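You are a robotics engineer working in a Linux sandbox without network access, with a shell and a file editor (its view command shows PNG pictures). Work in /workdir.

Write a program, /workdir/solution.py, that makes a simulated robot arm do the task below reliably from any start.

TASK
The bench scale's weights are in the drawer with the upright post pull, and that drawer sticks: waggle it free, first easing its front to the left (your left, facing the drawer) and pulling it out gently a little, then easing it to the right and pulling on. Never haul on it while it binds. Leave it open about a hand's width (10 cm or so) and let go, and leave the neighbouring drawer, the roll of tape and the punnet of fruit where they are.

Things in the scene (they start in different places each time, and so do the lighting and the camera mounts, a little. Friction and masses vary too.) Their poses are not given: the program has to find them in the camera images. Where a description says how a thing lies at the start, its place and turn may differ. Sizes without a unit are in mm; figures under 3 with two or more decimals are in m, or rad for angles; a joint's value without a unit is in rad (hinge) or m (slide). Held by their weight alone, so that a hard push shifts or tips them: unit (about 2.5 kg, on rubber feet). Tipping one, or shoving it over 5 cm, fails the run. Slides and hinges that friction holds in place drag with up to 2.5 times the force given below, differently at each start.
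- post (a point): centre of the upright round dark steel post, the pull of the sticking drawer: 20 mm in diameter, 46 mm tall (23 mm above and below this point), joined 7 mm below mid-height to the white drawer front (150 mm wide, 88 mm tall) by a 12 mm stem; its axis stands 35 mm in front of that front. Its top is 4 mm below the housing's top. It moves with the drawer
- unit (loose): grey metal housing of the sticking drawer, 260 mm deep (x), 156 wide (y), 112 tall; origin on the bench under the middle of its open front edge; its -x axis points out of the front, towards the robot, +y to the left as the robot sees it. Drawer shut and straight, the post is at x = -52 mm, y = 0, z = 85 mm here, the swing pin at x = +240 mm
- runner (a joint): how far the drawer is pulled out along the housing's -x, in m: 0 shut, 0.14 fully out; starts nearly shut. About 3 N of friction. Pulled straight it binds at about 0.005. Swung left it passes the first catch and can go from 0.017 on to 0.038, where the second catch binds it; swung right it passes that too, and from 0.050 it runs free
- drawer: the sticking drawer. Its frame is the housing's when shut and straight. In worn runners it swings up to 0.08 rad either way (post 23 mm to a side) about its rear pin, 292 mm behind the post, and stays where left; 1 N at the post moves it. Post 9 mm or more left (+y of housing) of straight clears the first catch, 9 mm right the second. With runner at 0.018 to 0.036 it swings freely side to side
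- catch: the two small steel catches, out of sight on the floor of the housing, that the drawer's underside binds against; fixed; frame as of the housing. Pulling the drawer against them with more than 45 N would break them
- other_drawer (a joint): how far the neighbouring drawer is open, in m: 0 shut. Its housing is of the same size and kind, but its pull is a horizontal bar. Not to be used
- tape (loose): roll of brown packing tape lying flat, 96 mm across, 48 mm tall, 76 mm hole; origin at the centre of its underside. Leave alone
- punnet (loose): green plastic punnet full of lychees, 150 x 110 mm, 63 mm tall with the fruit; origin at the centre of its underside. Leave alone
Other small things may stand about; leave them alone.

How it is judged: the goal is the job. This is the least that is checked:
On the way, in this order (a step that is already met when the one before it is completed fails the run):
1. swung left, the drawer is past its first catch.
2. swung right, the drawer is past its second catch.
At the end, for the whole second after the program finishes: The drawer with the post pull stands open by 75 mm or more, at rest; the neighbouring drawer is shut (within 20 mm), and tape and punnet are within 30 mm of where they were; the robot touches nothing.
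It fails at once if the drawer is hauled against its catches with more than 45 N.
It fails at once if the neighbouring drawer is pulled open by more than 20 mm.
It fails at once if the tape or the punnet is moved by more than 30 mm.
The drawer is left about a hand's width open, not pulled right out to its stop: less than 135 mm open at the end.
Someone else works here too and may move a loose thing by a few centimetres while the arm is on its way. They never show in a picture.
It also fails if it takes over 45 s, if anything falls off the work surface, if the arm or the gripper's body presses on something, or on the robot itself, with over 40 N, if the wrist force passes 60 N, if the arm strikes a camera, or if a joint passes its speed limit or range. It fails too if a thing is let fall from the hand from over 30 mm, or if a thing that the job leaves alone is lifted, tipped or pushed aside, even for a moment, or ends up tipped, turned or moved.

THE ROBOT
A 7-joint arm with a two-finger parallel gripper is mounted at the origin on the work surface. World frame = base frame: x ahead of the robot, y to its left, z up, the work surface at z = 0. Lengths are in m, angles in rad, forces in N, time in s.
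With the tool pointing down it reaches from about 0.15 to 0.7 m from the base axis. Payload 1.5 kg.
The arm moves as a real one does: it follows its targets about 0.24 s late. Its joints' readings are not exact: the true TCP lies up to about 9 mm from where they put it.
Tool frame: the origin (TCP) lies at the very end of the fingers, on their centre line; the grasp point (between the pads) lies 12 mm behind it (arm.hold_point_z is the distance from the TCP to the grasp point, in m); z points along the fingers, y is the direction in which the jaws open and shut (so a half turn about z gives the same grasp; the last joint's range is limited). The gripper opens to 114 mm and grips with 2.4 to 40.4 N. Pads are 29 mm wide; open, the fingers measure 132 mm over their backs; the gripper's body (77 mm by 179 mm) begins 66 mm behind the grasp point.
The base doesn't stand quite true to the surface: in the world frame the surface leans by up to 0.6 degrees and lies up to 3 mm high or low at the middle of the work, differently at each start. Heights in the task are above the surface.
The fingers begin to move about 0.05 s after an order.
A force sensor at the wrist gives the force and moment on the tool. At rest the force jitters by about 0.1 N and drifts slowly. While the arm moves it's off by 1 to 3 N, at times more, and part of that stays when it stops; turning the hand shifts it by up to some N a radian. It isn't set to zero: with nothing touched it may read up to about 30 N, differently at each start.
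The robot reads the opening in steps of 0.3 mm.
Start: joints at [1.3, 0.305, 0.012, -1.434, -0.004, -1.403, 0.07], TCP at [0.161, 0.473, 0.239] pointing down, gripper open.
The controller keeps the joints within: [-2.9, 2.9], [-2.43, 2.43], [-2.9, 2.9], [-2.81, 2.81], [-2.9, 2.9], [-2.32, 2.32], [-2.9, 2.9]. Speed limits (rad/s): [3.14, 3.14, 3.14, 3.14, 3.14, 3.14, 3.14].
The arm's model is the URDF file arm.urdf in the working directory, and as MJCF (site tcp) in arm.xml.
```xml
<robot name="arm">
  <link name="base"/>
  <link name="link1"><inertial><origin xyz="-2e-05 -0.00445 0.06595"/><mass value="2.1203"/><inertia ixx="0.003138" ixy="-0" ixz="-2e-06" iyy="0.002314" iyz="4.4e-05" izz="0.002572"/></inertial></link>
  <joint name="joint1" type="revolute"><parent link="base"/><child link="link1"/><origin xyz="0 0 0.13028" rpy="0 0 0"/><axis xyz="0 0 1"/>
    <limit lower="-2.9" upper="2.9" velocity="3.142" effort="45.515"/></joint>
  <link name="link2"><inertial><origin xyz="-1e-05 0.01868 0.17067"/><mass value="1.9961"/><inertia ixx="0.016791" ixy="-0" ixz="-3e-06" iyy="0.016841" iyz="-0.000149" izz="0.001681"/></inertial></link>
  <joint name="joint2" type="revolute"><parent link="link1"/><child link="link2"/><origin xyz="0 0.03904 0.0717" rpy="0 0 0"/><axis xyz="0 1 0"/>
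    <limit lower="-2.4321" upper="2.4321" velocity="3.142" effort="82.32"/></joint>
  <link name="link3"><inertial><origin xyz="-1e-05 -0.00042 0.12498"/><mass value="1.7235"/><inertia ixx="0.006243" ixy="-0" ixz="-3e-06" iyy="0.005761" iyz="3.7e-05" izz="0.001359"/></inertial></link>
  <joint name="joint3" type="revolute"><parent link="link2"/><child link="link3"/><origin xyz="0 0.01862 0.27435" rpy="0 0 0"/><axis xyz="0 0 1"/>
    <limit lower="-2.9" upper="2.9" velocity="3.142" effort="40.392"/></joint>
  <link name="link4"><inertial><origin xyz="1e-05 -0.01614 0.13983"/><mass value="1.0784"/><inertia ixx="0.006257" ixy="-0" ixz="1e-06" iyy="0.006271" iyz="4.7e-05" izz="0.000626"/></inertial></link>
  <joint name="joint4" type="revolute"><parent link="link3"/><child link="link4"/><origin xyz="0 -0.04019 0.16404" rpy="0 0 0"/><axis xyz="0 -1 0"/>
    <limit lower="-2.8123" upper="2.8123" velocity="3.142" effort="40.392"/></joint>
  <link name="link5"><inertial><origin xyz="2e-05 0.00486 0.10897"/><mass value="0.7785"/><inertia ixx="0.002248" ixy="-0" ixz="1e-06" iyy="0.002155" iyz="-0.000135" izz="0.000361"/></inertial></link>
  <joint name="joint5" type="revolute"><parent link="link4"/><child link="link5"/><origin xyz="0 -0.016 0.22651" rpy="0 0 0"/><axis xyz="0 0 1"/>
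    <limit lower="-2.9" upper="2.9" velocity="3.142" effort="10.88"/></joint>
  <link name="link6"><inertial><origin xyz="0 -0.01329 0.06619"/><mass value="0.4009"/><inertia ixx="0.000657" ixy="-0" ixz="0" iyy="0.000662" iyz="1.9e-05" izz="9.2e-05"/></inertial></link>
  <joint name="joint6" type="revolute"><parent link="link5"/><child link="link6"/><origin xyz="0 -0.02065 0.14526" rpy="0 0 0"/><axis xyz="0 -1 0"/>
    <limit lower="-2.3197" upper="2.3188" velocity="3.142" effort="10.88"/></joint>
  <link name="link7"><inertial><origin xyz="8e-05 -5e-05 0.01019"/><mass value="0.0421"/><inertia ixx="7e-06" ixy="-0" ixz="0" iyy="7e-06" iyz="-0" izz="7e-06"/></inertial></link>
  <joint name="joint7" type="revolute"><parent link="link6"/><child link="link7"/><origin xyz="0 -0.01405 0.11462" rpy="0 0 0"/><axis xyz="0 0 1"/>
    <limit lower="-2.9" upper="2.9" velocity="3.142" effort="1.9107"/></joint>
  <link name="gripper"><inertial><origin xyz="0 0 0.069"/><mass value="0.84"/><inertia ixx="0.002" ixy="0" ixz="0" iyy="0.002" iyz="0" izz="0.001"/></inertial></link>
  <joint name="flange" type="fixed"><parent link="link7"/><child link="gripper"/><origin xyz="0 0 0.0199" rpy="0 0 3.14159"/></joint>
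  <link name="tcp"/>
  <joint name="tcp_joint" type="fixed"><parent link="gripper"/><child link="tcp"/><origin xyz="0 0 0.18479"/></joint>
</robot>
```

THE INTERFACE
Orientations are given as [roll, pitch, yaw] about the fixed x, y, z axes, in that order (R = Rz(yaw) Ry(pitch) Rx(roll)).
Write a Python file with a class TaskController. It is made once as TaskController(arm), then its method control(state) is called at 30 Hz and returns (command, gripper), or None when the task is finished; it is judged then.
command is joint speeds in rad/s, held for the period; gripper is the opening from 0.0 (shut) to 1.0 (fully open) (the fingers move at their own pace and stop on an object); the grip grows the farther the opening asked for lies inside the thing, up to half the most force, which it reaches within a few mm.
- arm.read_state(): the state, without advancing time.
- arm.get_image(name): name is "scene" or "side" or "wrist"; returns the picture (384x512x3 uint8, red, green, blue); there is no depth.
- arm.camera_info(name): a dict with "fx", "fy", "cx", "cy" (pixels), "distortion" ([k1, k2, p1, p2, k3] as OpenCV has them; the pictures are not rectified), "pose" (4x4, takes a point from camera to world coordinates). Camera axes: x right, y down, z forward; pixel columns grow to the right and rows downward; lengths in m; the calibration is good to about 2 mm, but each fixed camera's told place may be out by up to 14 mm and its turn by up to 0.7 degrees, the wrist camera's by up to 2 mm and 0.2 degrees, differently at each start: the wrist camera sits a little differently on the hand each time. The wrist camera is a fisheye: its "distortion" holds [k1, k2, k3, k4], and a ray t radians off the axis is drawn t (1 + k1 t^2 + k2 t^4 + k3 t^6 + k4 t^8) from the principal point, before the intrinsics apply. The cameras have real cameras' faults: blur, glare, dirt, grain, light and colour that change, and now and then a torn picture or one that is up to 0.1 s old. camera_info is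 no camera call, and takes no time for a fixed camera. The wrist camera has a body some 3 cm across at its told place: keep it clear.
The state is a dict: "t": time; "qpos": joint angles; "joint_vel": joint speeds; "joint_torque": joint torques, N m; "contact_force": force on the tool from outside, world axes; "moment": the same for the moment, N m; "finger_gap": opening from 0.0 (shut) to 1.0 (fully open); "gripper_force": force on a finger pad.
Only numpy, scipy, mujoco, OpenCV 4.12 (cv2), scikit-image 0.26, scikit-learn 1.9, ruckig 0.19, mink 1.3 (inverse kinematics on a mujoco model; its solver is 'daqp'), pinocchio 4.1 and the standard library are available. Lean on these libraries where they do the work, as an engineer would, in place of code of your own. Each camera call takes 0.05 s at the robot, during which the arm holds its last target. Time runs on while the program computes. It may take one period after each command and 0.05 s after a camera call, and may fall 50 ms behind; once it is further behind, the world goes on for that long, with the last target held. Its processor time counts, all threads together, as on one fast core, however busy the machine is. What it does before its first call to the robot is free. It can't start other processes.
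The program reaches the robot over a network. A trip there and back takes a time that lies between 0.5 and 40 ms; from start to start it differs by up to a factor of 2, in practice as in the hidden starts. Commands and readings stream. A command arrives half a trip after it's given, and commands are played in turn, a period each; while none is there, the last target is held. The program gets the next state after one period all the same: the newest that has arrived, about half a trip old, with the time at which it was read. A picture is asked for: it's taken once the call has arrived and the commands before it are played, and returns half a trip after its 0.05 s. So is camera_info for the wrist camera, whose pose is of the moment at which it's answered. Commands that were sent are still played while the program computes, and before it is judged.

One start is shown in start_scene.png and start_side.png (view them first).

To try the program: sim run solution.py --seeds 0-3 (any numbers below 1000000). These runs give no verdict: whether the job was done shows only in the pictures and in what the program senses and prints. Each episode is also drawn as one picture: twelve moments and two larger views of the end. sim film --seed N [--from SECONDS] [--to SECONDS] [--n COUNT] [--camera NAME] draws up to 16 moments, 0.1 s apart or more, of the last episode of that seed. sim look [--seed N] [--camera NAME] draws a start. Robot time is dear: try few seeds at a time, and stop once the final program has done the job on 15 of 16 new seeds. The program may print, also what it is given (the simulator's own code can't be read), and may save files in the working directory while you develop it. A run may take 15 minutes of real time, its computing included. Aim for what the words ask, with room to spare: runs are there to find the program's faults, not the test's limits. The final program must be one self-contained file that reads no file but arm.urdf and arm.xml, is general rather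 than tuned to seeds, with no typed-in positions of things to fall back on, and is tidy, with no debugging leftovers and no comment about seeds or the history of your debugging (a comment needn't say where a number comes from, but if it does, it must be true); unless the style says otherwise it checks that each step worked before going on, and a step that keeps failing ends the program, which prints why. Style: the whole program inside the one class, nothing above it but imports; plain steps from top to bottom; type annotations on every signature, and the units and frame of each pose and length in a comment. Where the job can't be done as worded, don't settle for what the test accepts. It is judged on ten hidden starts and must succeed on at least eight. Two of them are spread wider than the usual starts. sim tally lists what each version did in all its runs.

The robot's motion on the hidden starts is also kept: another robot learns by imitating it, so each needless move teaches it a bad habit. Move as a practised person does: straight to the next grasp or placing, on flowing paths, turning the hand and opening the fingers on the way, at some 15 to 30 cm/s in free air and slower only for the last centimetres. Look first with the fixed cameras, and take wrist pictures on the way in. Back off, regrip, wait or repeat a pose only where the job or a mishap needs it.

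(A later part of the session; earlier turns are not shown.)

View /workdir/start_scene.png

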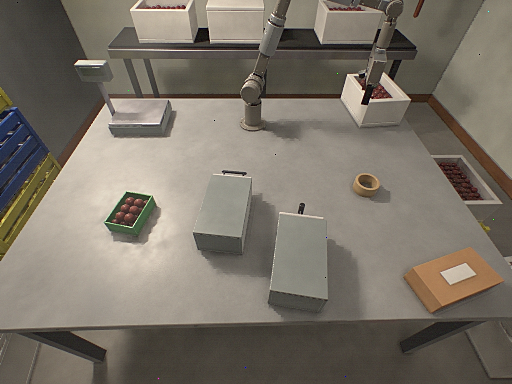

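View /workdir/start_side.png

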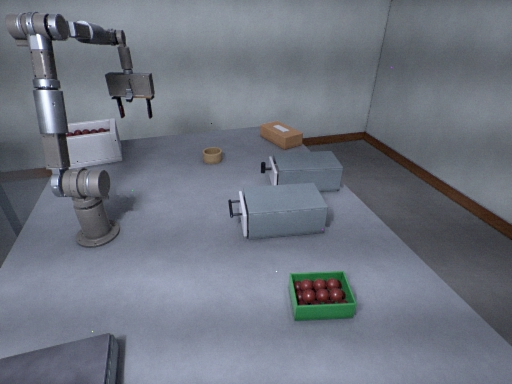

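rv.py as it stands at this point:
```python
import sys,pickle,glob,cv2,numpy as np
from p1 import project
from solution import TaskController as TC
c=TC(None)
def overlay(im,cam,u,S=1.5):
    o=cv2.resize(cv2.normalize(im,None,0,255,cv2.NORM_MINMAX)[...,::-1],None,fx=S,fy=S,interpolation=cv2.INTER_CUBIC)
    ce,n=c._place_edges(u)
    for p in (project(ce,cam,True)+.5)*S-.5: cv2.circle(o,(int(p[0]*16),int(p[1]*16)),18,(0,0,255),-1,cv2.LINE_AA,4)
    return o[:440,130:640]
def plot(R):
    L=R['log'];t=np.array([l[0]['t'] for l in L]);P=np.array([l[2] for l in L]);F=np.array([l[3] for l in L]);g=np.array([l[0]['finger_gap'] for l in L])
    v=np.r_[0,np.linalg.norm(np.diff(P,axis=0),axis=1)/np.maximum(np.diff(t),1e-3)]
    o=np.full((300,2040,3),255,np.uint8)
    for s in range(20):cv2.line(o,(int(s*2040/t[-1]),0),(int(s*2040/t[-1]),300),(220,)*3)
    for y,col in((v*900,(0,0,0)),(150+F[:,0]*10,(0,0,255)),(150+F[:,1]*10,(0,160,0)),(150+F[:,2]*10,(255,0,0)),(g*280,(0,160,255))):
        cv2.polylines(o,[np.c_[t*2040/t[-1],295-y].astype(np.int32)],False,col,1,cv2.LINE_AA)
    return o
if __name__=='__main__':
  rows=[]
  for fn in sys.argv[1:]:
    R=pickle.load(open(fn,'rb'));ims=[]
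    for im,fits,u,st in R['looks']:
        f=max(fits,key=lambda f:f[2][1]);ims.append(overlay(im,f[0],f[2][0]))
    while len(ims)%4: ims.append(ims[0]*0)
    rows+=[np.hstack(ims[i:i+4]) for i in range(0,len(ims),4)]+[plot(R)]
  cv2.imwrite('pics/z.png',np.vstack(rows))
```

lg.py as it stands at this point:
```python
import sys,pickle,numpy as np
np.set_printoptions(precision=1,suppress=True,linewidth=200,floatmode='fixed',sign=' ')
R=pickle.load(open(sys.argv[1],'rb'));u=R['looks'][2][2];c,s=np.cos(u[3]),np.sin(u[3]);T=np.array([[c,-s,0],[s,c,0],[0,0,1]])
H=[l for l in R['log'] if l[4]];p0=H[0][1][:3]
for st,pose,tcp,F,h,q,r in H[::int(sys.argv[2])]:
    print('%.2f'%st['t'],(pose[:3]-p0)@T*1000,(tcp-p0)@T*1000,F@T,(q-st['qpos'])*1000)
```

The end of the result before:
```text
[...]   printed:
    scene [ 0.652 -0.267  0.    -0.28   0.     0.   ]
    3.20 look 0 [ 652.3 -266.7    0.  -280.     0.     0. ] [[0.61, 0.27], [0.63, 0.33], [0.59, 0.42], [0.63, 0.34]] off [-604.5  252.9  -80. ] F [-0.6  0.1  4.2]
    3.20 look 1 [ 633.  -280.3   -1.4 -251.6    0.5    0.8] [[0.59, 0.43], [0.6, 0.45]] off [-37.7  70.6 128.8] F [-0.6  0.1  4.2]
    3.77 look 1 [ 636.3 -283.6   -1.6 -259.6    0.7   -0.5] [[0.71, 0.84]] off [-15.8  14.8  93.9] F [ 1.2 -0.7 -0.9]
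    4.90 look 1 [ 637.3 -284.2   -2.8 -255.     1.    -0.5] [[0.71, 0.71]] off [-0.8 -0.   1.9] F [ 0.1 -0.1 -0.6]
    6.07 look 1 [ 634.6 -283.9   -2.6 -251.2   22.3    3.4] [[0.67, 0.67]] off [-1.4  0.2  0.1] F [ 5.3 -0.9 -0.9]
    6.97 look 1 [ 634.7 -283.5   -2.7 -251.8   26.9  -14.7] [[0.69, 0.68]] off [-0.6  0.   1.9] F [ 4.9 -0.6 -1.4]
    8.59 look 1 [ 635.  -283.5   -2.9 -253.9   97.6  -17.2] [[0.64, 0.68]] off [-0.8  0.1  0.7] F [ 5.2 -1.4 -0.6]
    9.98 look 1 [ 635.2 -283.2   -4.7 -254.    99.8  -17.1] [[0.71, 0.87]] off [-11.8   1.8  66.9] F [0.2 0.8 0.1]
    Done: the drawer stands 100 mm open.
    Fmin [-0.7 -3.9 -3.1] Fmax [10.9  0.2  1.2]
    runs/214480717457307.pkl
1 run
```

```bash
cd /workdir; python rv.py runs/214465506518553.pkl runs/214450040861895.pkl; python lg.py runs/214480717457307.pkl 2 | head -20
```

View /workdir/pics/z.png

```text
4.90 [ 0.0  0.0  0.0] [ 0.0 -0.7  0.8] [-0.0 -0.3 -0.2] [ 0.7  0.8  0.4 -0.7 -0.1  0.7  0.1]
5.03 [-0.8 -0.0  0.0] [-0.0 -0.5  0.5] [-0.7 -0.1  0.3] [ 0.5 -1.0  0.2 -3.2  0.3  1.9 -0.1]
5.10 [-2.6 -0.0  0.0] [-0.1 -0.5  0.4] [-0.7 -0.0  0.4] [ 0.3 -4.8  0.3 -9.7  0.3  4.5 -0.5]
5.17 [-5.6 -0.0  0.0] [-0.1 -0.5  0.2] [-0.6 -0.1  0.9] [ -0.3 -10.7   0.2 -19.3   0.6   8.1  -1.3]
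5.23 [-8.9 -0.0  0.0] [-0.3 -0.5 -0.4] [-0.4 -0.3  1.1] [ -1.0 -17.3   0.2 -28.9   0.9  10.6  -2.1]
5.30 [-12.3  -0.1   0.0] [-0.7 -0.5 -1.6] [ 0.6 -0.5  1.1] [ -1.8 -23.7   0.2 -36.3   1.3  10.5  -2.8]
5.37 [-15.6  -0.1   0.0] [-0.9 -0.3 -2.1] [ 1.4 -0.6  0.9] [ -2.5 -28.2   0.1 -41.4   1.2   6.6  -3.5]
5.43 [-18.9  -0.1   0.0] [-1.1  0.3 -1.2] [ 6.0 -0.7 -0.8] [ -3.6 -30.6  -0.5 -47.4   0.8   4.5  -5.1]
5.50 [-22.2  -0.1   0.0] [-4.4  0.9 -1.0] [ 5.7 -0.6 -1.1] [ -4.9 -32.0  -0.6 -50.6   0.9   8.0  -6.8]
5.57 [-24.7  -0.1   0.0] [-5.3  1.1 -0.6] [ 8.6 -0.5 -2.5] [ -5.4 -32.4  -1.0 -51.1   0.2   2.0  -7.7]
5.63 [-25.9  -0.1   0.0] [-6.6  2.6  0.0] [11.5 -1.0 -3.0] [ -7.7 -30.4  -1.6 -48.6  -0.3  -3.0 -10.6]
5.70 [-26.0  -0.1   0.0] [-11.6   5.7  -0.5] [ 8.8  0.6 -2.0] [-11.4 -25.4  -2.5 -39.8  -2.1  -0.3 -15.3]
5.77 [-26.0  -0.1   0.0] [-16.6   5.2  -1.1] [ 5.6  0.9 -0.9] [-11.8 -20.2  -2.0 -29.6  -1.2  -0.4 -16.0]
5.83 [-26.0  -0.1   0.0] [-19.3   4.1  -1.0] [ 5.5 -0.0 -0.9] [-11.2 -15.9  -1.9 -22.5  -0.5  -3.5 -14.5]
5.90 [-26.0  -0.1   0.0] [-21.4   3.3  -0.9] [ 5.3  0.1 -1.1] [-10.4 -13.0  -1.9 -17.9  -0.4  -5.2 -13.0]
5.97 [-26.0  -0.1   0.0] [-23.0   2.9  -1.0] [ 5.3  0.3 -1.0] [-10.2 -11.0  -1.9 -14.3  -0.6  -6.5 -12.1]
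6.03 [-26.0  -0.1   0.0] [-24.1   2.8  -0.9] [ 5.4  0.7 -0.8] [-10.3  -9.3  -2.0 -11.4  -1.1  -7.7 -11.6]
6.17 [-26.0  -0.4   0.0] [-25.8   1.8  -1.0] [ 5.2  0.4 -0.8] [ -9.4  -6.4  -1.9  -6.4  -1.2  -9.6 -10.1]
6.23 [-26.0  -1.8   0.0] [-26.3   1.4  -1.0] [ 5.2  0.3 -0.8] [-12.3  -4.7  -1.7  -3.3   0.6 -11.2 -18.2]
6.30 [-25.9  -4.5   0.0] [-26.7   1.1  -1.0] [ 5.1  0.6 -0.6] [-17.7  -2.5  -1.6   0.8   3.8 -13.6 -33.9]
```

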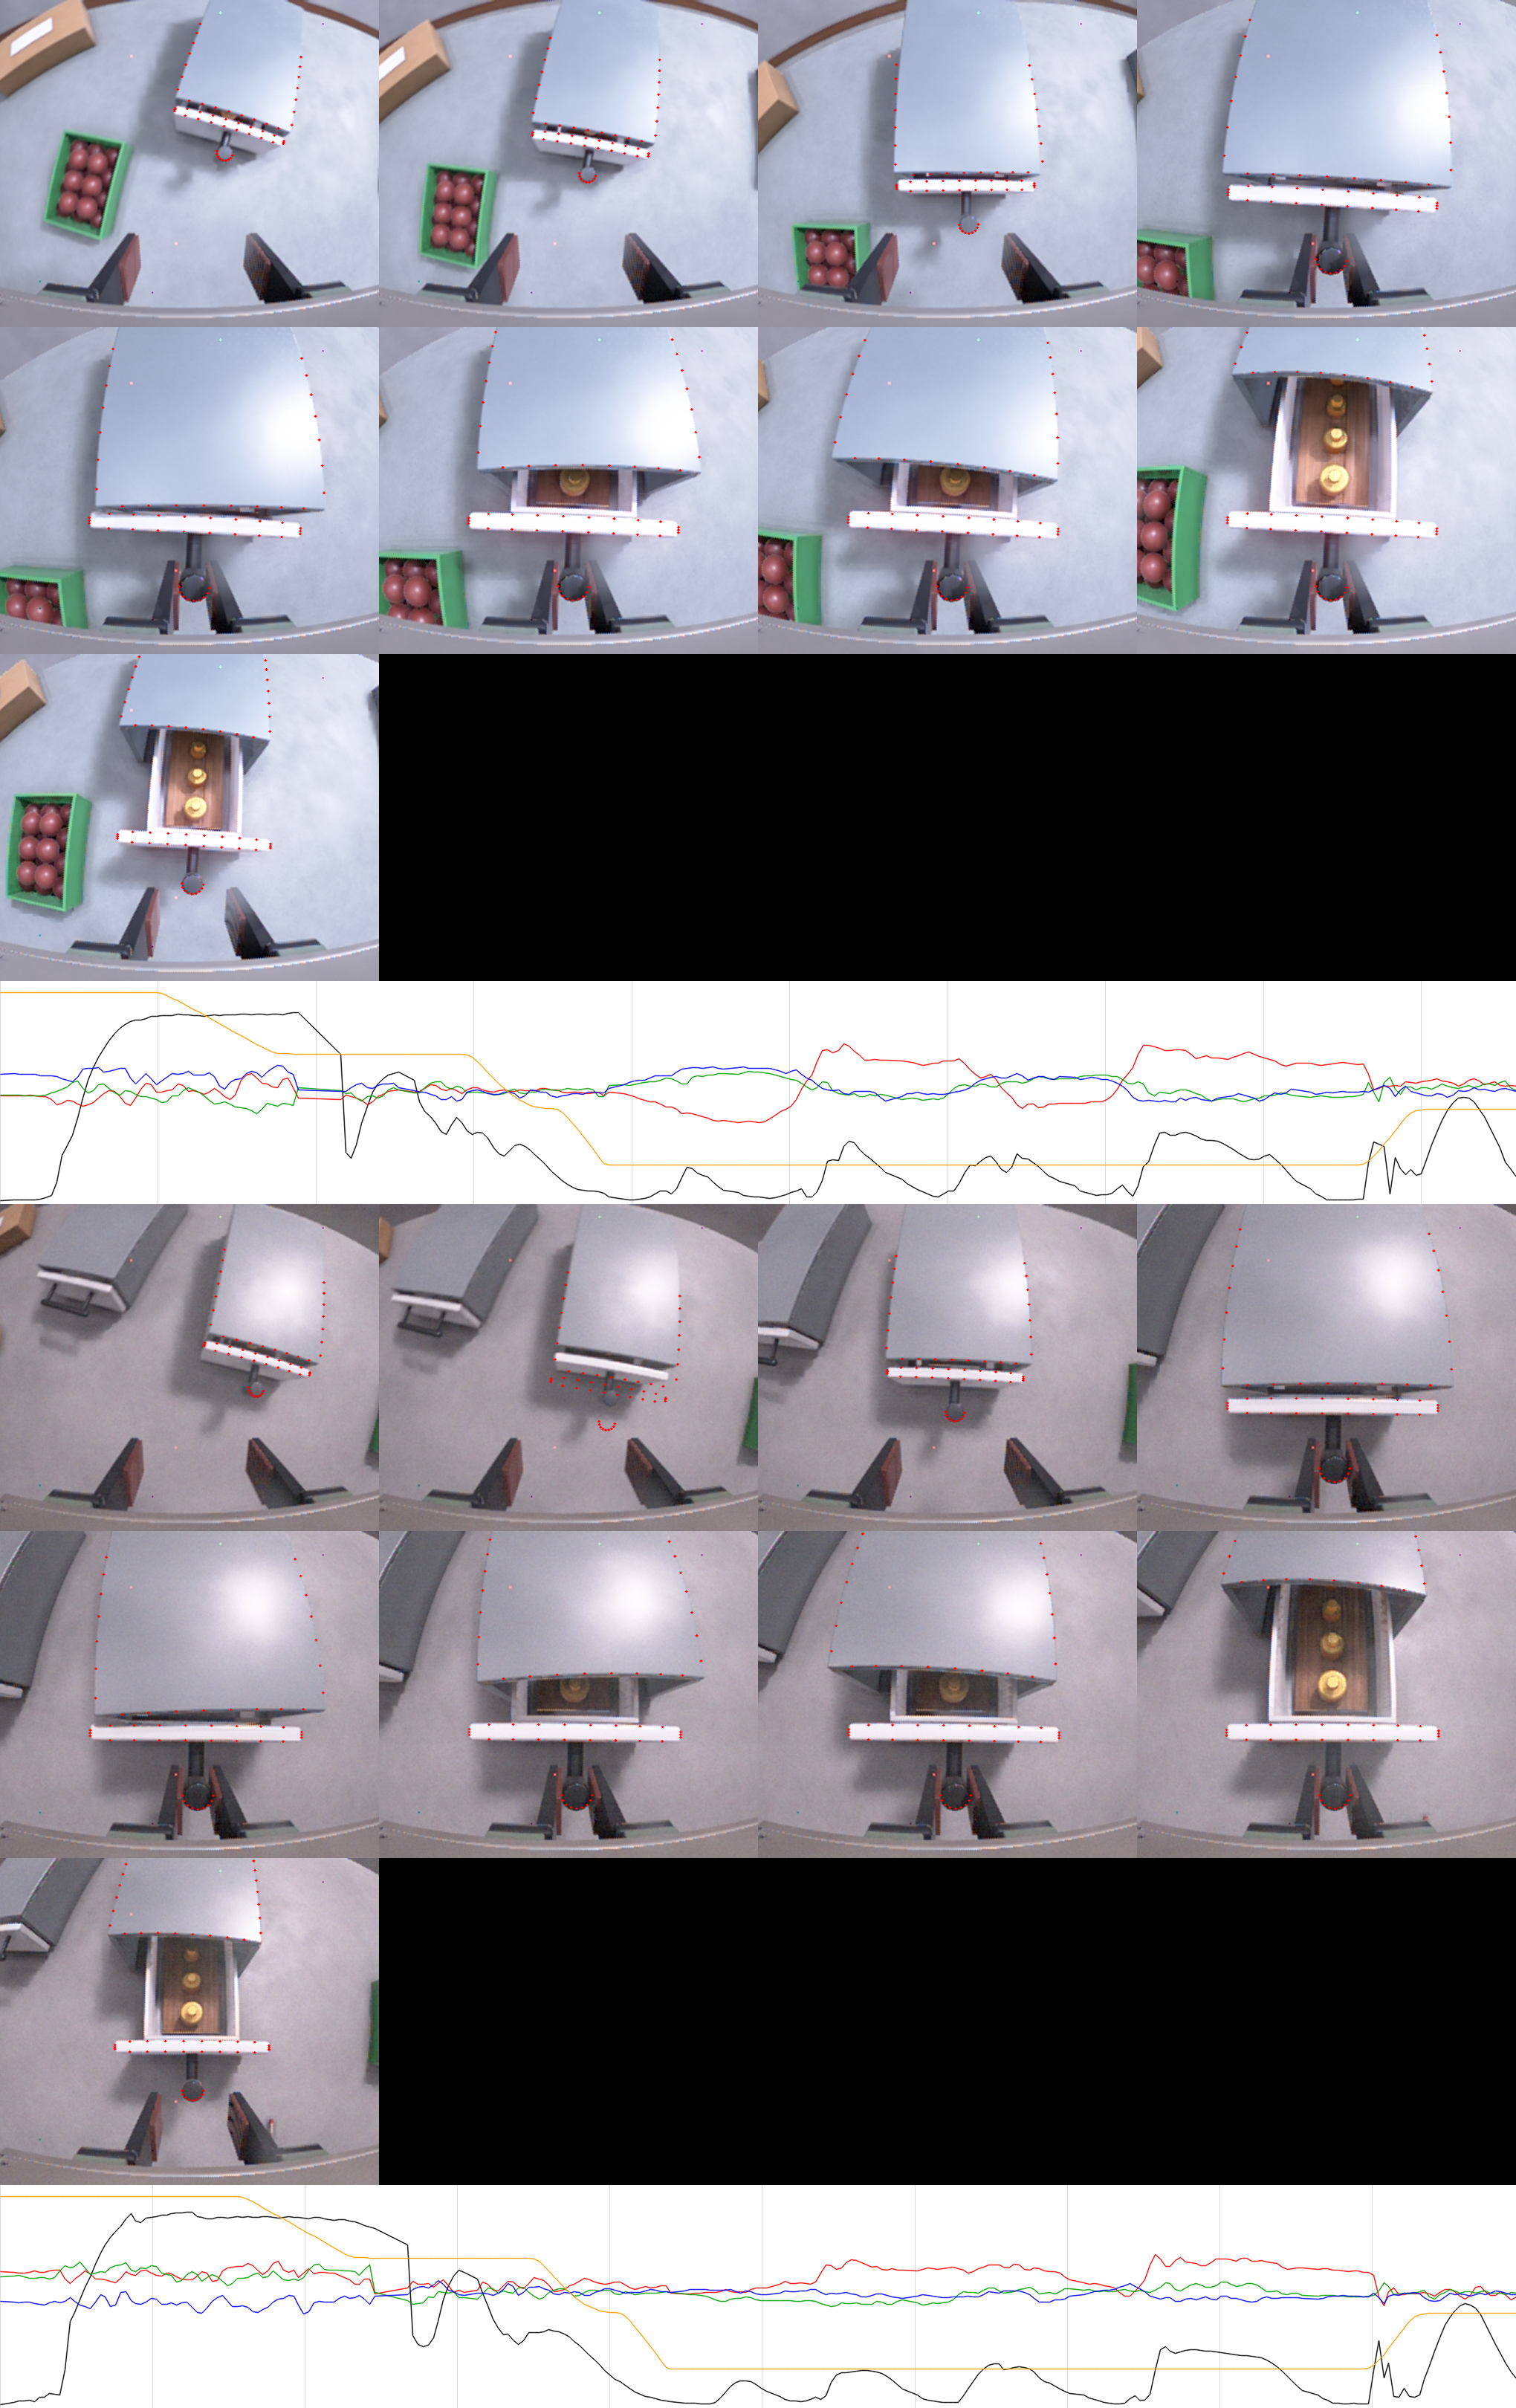

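```bash
cd /workdir; cat > lg2.py <<'E'
import sys,pickle,numpy as np
np.set_printoptions(precision=1,suppress=True,linewidth=200,floatmode='fixed',sign=' ')
R=pickle.load(open(sys.argv[1],'rb'));u=R['looks'][-1][2];c,s=np.cos(u[3]),np.sin(u[3]);T=np.array([[c,-s,0],[s,c,0],[0,0,1]])
L=R['log'];k=max(i for i,l in enumerate(L) if l[4]);p0=L[k][1][:3]
for st,pose,tcp,F,h,q,r in L[k-14:k+16]:
    print('%.2f'%st['t'],(pose[:3]-p0)@T*1000,(tcp-p0)@T*1000,F@T,(q-st['qpos'])*1000,round(st['finger_gap']*114,1),round(st['gripper_force'],1))
E
python lg2.py runs/214450040861895.pkl; python lg2.py runs/214416525713353.pkl
```

```text
8.34 [-2.7  1.3 -0.2] [ 7.6 -0.0  0.1] [ 4.1  0.4 -0.7] [  1.7 -18.9   0.7 -26.0   0.1   6.8   6.3] 19.3 20.2
8.38 [-2.7  1.3 -0.2] [ 5.7 -0.0  0.1] [ 3.9  0.5 -0.7] [  2.0 -15.4   0.8 -21.3  -0.1   5.8   6.8] 19.3 20.2
8.41 [-2.7  1.3 -0.2] [ 4.1 -0.0  0.1] [ 3.4  0.1 -0.7] [  2.2 -12.4   0.9 -17.3  -0.1   4.9   6.6] 19.3 20.2
8.44 [-2.7  1.3 -0.2] [ 2.7 -0.0  0.0] [ 3.2 -0.0 -0.7] [  2.5  -9.9   0.9 -13.9  -0.1   4.1   6.5] 19.3 20.2
8.47 [-2.7  1.3 -0.2] [ 1.6 -0.0  0.0] [ 3.2  0.2 -0.6] [  2.8  -8.0   0.9 -11.3  -0.1   3.5   6.4] 19.3 20.2
8.51 [-2.7  1.3 -0.2] [ 0.7 -0.0  0.0] [ 3.3  0.1 -0.7] [ 3.0 -6.5  0.9 -9.3 -0.2  3.0  6.3] 19.3 20.2
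8.54 [ 0.0  0.0  0.0] [ 0.0  0.0  0.0] [ 3.3 -0.1 -0.8] [-1.5 -0.1  0.9 -0.1  1.1  0.0  0.4] 19.3 20.2
8.64 [ 0.0  0.0  0.0] [-1.3  0.0 -0.0] [ 3.2 -0.2 -0.8] [-1.5  2.5  0.9  3.7  1.2 -1.2 -0.8] 19.3 20.2
8.68 [ 0.0  0.0  0.0] [-1.6  0.0 -0.0] [ 3.3 -0.1 -0.8] [-1.5  3.1  0.9  4.4  1.3 -1.4 -1.2] 19.3 20.2
8.71 [ 0.0  0.0  0.0] [-1.8  0.0 -0.1] [ 3.2 -0.1 -0.5] [-1.4  3.3  1.0  4.6  1.2 -1.1 -1.3] 19.3 20.2
8.74 [ 0.0  0.0  0.0] [-1.9  0.0 -0.1] [ 3.1 -0.1 -0.4] [-1.4  3.2  1.0  4.6  1.1 -1.1 -1.3] 19.3 20.2
8.78 [ 0.0  0.0  0.0] [-1.8  0.0 -0.1] [ 3.1 -0.2 -0.4] [-1.4  3.3  1.0  4.6  1.0 -1.0 -1.2] 19.3 20.2
8.81 [ 0.0  0.0  0.0] [-1.9  0.0 -0.1] [ 3.0 -0.3 -0.4] [-1.4  3.2  1.0  4.6  0.9 -1.1 -1.2] 19.3 20.2
8.84 [ 0.0  0.0  0.0] [-1.9  0.1 -0.1] [ 2.9 -0.4 -0.4] [-1.4  3.3  1.0  4.6  0.7 -1.1 -1.2] 19.3 20.2
8.88 [ 0.0  0.0  0.0] [-1.9  0.1 -0.1] [ 2.9 -0.3 -0.4] [-1.4  3.3  1.0  4.6  0.6 -1.1 -1.2] 19.3 20.2
8.91 [ 0.0  0.0  0.0] [-1.9  0.1 -0.1] [ 2.9 -0.3 -0.5] [-1.4  3.2  1.0  4.6  0.4 -1.1 -1.2] 19.3 20.2
8.94 [ 0.0  0.0  0.0] [-1.9  0.2 -0.1] [ 2.8 -0.3 -0.5] [-1.4  3.3  1.0  4.6  0.3 -1.1 -0.9] 19.3 20.2
8.97 [ 0.0  0.0  0.0] [-1.9  0.2 -0.1] [ 2.8 -0.2 -0.5] [-1.3  3.2  1.0  4.5  0.1 -0.9 -0.8] 19.6 9.7
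9.01 [-0.0 -0.0  0.0] [-3.5  0.2 -0.3] [ 2.3 -0.2 -0.0] [-1.2  3.2  1.1  4.3 -0.4  4.7 -6.3] 21.4 0.0
9.04 [-0.1 -0.0  0.3] [-6.6  0.4 -1.2] [-0.5  0.2 -0.6] [-1.0  2.6  1.3  5.6 -1.4 11.5 -9.5] 24.1 0.0
9.07 [-0.2 -0.0  1.0] [-5.3  0.1 -0.9] [-1.9  1.2 -1.4] [-0.4  1.0  1.0  5.4 -1.3  6.8 -9.1] 27.2 0.0
9.11 [-0.5 -0.0  2.3] [-3.5 -0.3 -0.1] [ 0.1  0.8 -0.4] [-0.0 -1.5  1.1  5.2 -0.8 -0.7 -6.4] 30.9 0.0
9.14 [-0.9 -0.1  4.4] [-3.8 -0.4 -0.3] [ 0.6 -0.2 -0.3] [ 0.3 -6.2  1.1  6.9 -1.1 -5.8 -4.9] 34.5 0.0
9.18 [-1.5 -0.1  7.3] [-4.1 -0.5 -0.3] [-0.3 -0.2 -0.4] [  0.5 -12.1   1.1   9.3  -1.3 -13.3  -4.5] 38.2 0.0
9.21 [-2.2 -0.1 10.9] [-3.4 -0.8 -0.1] [-0.2 -0.0 -0.1] [  0.7 -19.6   1.0  11.8  -1.3 -25.4  -3.7] 41.8 0.0
9.24 [-3.1 -0.2 15.3] [-3.1 -1.0  0.2] [ 0.0 -0.1 -0.1] [  0.9 -28.5   1.1  14.9  -1.5 -37.7  -3.0] 45.5 0.0
9.28 [-4.1 -0.3 20.4] [-2.9 -1.1  0.4] [-0.1 -0.1  0.0] [  1.0 -38.8   1.0  18.7  -1.7 -51.9  -2.4] 47.8 0.0
9.31 [-5.3 -0.4 26.0] [-3.0 -1.3  0.8] [-0.1  0.1 -0.2] [  1.2 -49.6   0.9  22.8  -2.0 -66.0  -1.9] 48.9 0.0
9.34 [-6.5 -0.4 32.0] [-3.5 -1.6  1.9] [ 0.1  0.4 -0.6] [  1.5 -59.1   1.0  27.2  -2.2 -78.7  -1.4] 49.4 0.0
9.38 [-7.7 -0.5 38.1] [-3.8 -1.9  3.8] [-0.1 -0.5 -1.0] [  1.4 -67.1   1.3  31.5  -1.8 -90.7  -1.3] 49.7 0.0
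9.29 [-2.9  0.4 -0.3] [ 8.0 -0.4  0.1] [ 6.3 -0.2 -2.6] [ -3.9 -25.6  -0.9 -32.8   2.1   2.3  -1.2] 19.3 20.2
9.32 [-2.9  0.4 -0.3] [ 6.1 -0.3  0.1] [ 6.1 -0.2 -2.4] [ -3.3 -22.2  -0.8 -28.5   1.8   1.5  -0.3] 19.3 20.2
9.36 [-2.9  0.4 -0.3] [ 4.4 -0.2  0.0] [ 5.8 -0.5 -2.4] [ -2.7 -19.3  -0.8 -24.8   1.6   0.9   0.3] 19.3 20.2
9.39 [-2.9  0.4 -0.3] [ 3.0 -0.2  0.0] [ 5.7 -0.5 -2.4] [ -2.2 -16.9  -0.7 -21.7   1.4   0.5   0.9] 19.3 20.2
9.43 [-2.9  0.4 -0.3] [ 1.8 -0.1  0.0] [ 5.5 -0.6 -2.1] [ -1.9 -15.0  -0.7 -19.2   1.2   0.0   1.2] 19.3 20.2
9.46 [-2.9  0.4 -0.3] [ 0.8 -0.1  0.0] [ 5.5 -0.5 -2.0] [ -1.6 -13.5  -0.7 -17.2   1.1  -0.3   1.5] 19.3 20.2
9.49 [ 0.0  0.0  0.0] [ 0.0  0.0  0.0] [ 5.8 -0.3 -1.8] [ 0.2  2.1 -0.2  3.4 -0.4 -5.2  5.0] 19.3 20.2
9.59 [ 0.0  0.0  0.0] [-1.7  0.1 -0.0] [ 5.8 -0.3 -1.8] [ 0.9  5.4 -0.6  7.7 -0.5 -6.2  5.1] 19.3 20.2
9.62 [ 0.0  0.0  0.0] [-2.1  0.2 -0.0] [ 5.8 -0.3 -1.8] [ 1.0  6.1 -0.6  8.6 -0.5 -6.2  5.2] 19.3 20.2
9.66 [ 0.0  0.0  0.0] [-2.3  0.2 -0.1] [ 5.5 -0.4 -1.6] [ 1.0  6.1 -0.6  8.7 -0.4 -5.6  5.1] 19.3 20.2
9.69 [ 0.0  0.0  0.0] [-2.3  0.2 -0.1] [ 5.2 -0.5 -1.8] [ 1.0  6.1 -0.6  8.7 -0.4 -5.7  5.1] 19.3 20.2
9.72 [ 0.0  0.0  0.0] [-2.2  0.2 -0.0] [ 5.1 -0.6 -1.9] [ 1.0  6.1 -0.6  8.4 -0.4 -5.3  5.1] 19.3 20.2
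9.76 [ 0.0  0.0  0.0] [-2.2  0.2  0.1] [ 4.7 -0.6 -1.6] [ 1.0  5.9 -0.5  7.7 -0.4 -4.2  5.1] 19.3 20.2
9.79 [ 0.0  0.0  0.0] [-2.2  0.2  0.1] [ 4.3 -0.3 -1.6] [ 1.0  5.4 -0.4  6.9 -0.5 -3.0  5.0] 19.3 20.2
9.82 [ 0.0  0.0  0.0] [-2.2  0.1  0.1] [ 3.9 -0.1 -1.4] [ 1.0  4.9 -0.3  6.1 -0.5 -1.8  4.6] 19.3 20.2
9.86 [ 0.0  0.0  0.0] [-2.2  0.1  0.0] [ 3.4 -0.2 -1.1] [ 1.0  4.3 -0.2  5.3 -0.5 -0.7  4.2] 19.3 20.2
9.89 [ 0.0  0.0  0.0] [-2.3  0.1 -0.1] [ 3.0 -0.2 -0.9] [ 1.0  3.8 -0.0  4.7 -0.5  0.2  3.8] 19.3 20.2
9.93 [ 0.0  0.0  0.0] [-2.3  0.1 -0.1] [ 2.6 -0.1 -0.9] [ 1.0  3.3  0.0  4.2 -0.5  1.0  3.6] 19.6 9.7
9.96 [-0.0 -0.0  0.0] [-3.7  0.2 -0.4] [ 2.2 -0.1  0.0] [ 1.0  2.8  0.2  3.7  0.1  6.2  9.4] 21.4 0.0
9.99 [-0.1 -0.0  0.3] [-6.3  0.6 -1.2] [ 0.0  0.3  0.1] [ 1.0  2.0  0.6  4.8 -0.5 11.9 13.1] 24.1 0.0
10.03 [-0.2 -0.0  1.0] [-5.2  0.2 -1.1] [-1.0  0.3 -0.2] [ 1.4 -0.1  0.6  4.6 -0.5  7.4  6.6] 27.2 0.0
10.06 [-0.5 -0.0  2.3] [-3.8 -0.4 -0.6] [ 0.7 -0.2  0.6] [ 1.8 -3.0  0.6  4.7 -0.4  0.5  2.6] 30.9 0.0
10.09 [-0.9 -0.1  4.4] [-4.0 -0.6 -0.7] [ 0.7 -0.3  0.2] [ 1.9 -7.6  0.7  6.5 -0.7 -5.1  2.0] 34.5 0.0
10.12 [-1.5 -0.1  7.3] [-4.1 -0.7 -0.8] [-0.0  0.1 -0.5] [  2.1 -13.7   0.6   9.0  -1.3 -13.7   2.1] 38.2 0.0
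10.16 [-2.2 -0.1 10.9] [-3.7 -1.0 -0.6] [-0.1  0.4 -0.3] [  2.1 -21.0   0.6  11.9  -1.8 -25.1   2.4] 41.8 0.0
10.19 [-3.1 -0.2 15.3] [-3.4 -1.3 -0.4] [-0.0  0.2 -0.0] [  2.0 -29.9   0.6  15.2  -2.5 -38.0   2.7] 45.5 0.0
10.22 [-4.1 -0.2 20.4] [-3.0 -1.5 -0.1] [ 0.2  0.0 -0.3] [  1.8 -40.1   0.6  19.2  -3.1 -52.6   3.1] 47.8 0.0
10.26 [-5.3 -0.3 26.0] [-3.1 -1.7  0.5] [ 0.4  0.2 -0.6] [  1.7 -50.6   0.5  23.5  -4.1 -66.8   3.3] 48.9 0.0
10.29 [-6.5 -0.4 32.0] [-3.5 -1.8  1.7] [ 0.4 -0.1 -1.1] [  1.0 -59.8   0.7  28.3  -4.4 -79.8   3.8] 49.4 0.0
10.32 [-7.7 -0.4 38.1] [-3.8 -1.4  3.6] [ 0.7 -0.2 -1.2] [ -0.1 -67.5   0.5  32.9  -5.4 -91.9   4.0] 49.7 0.0
```

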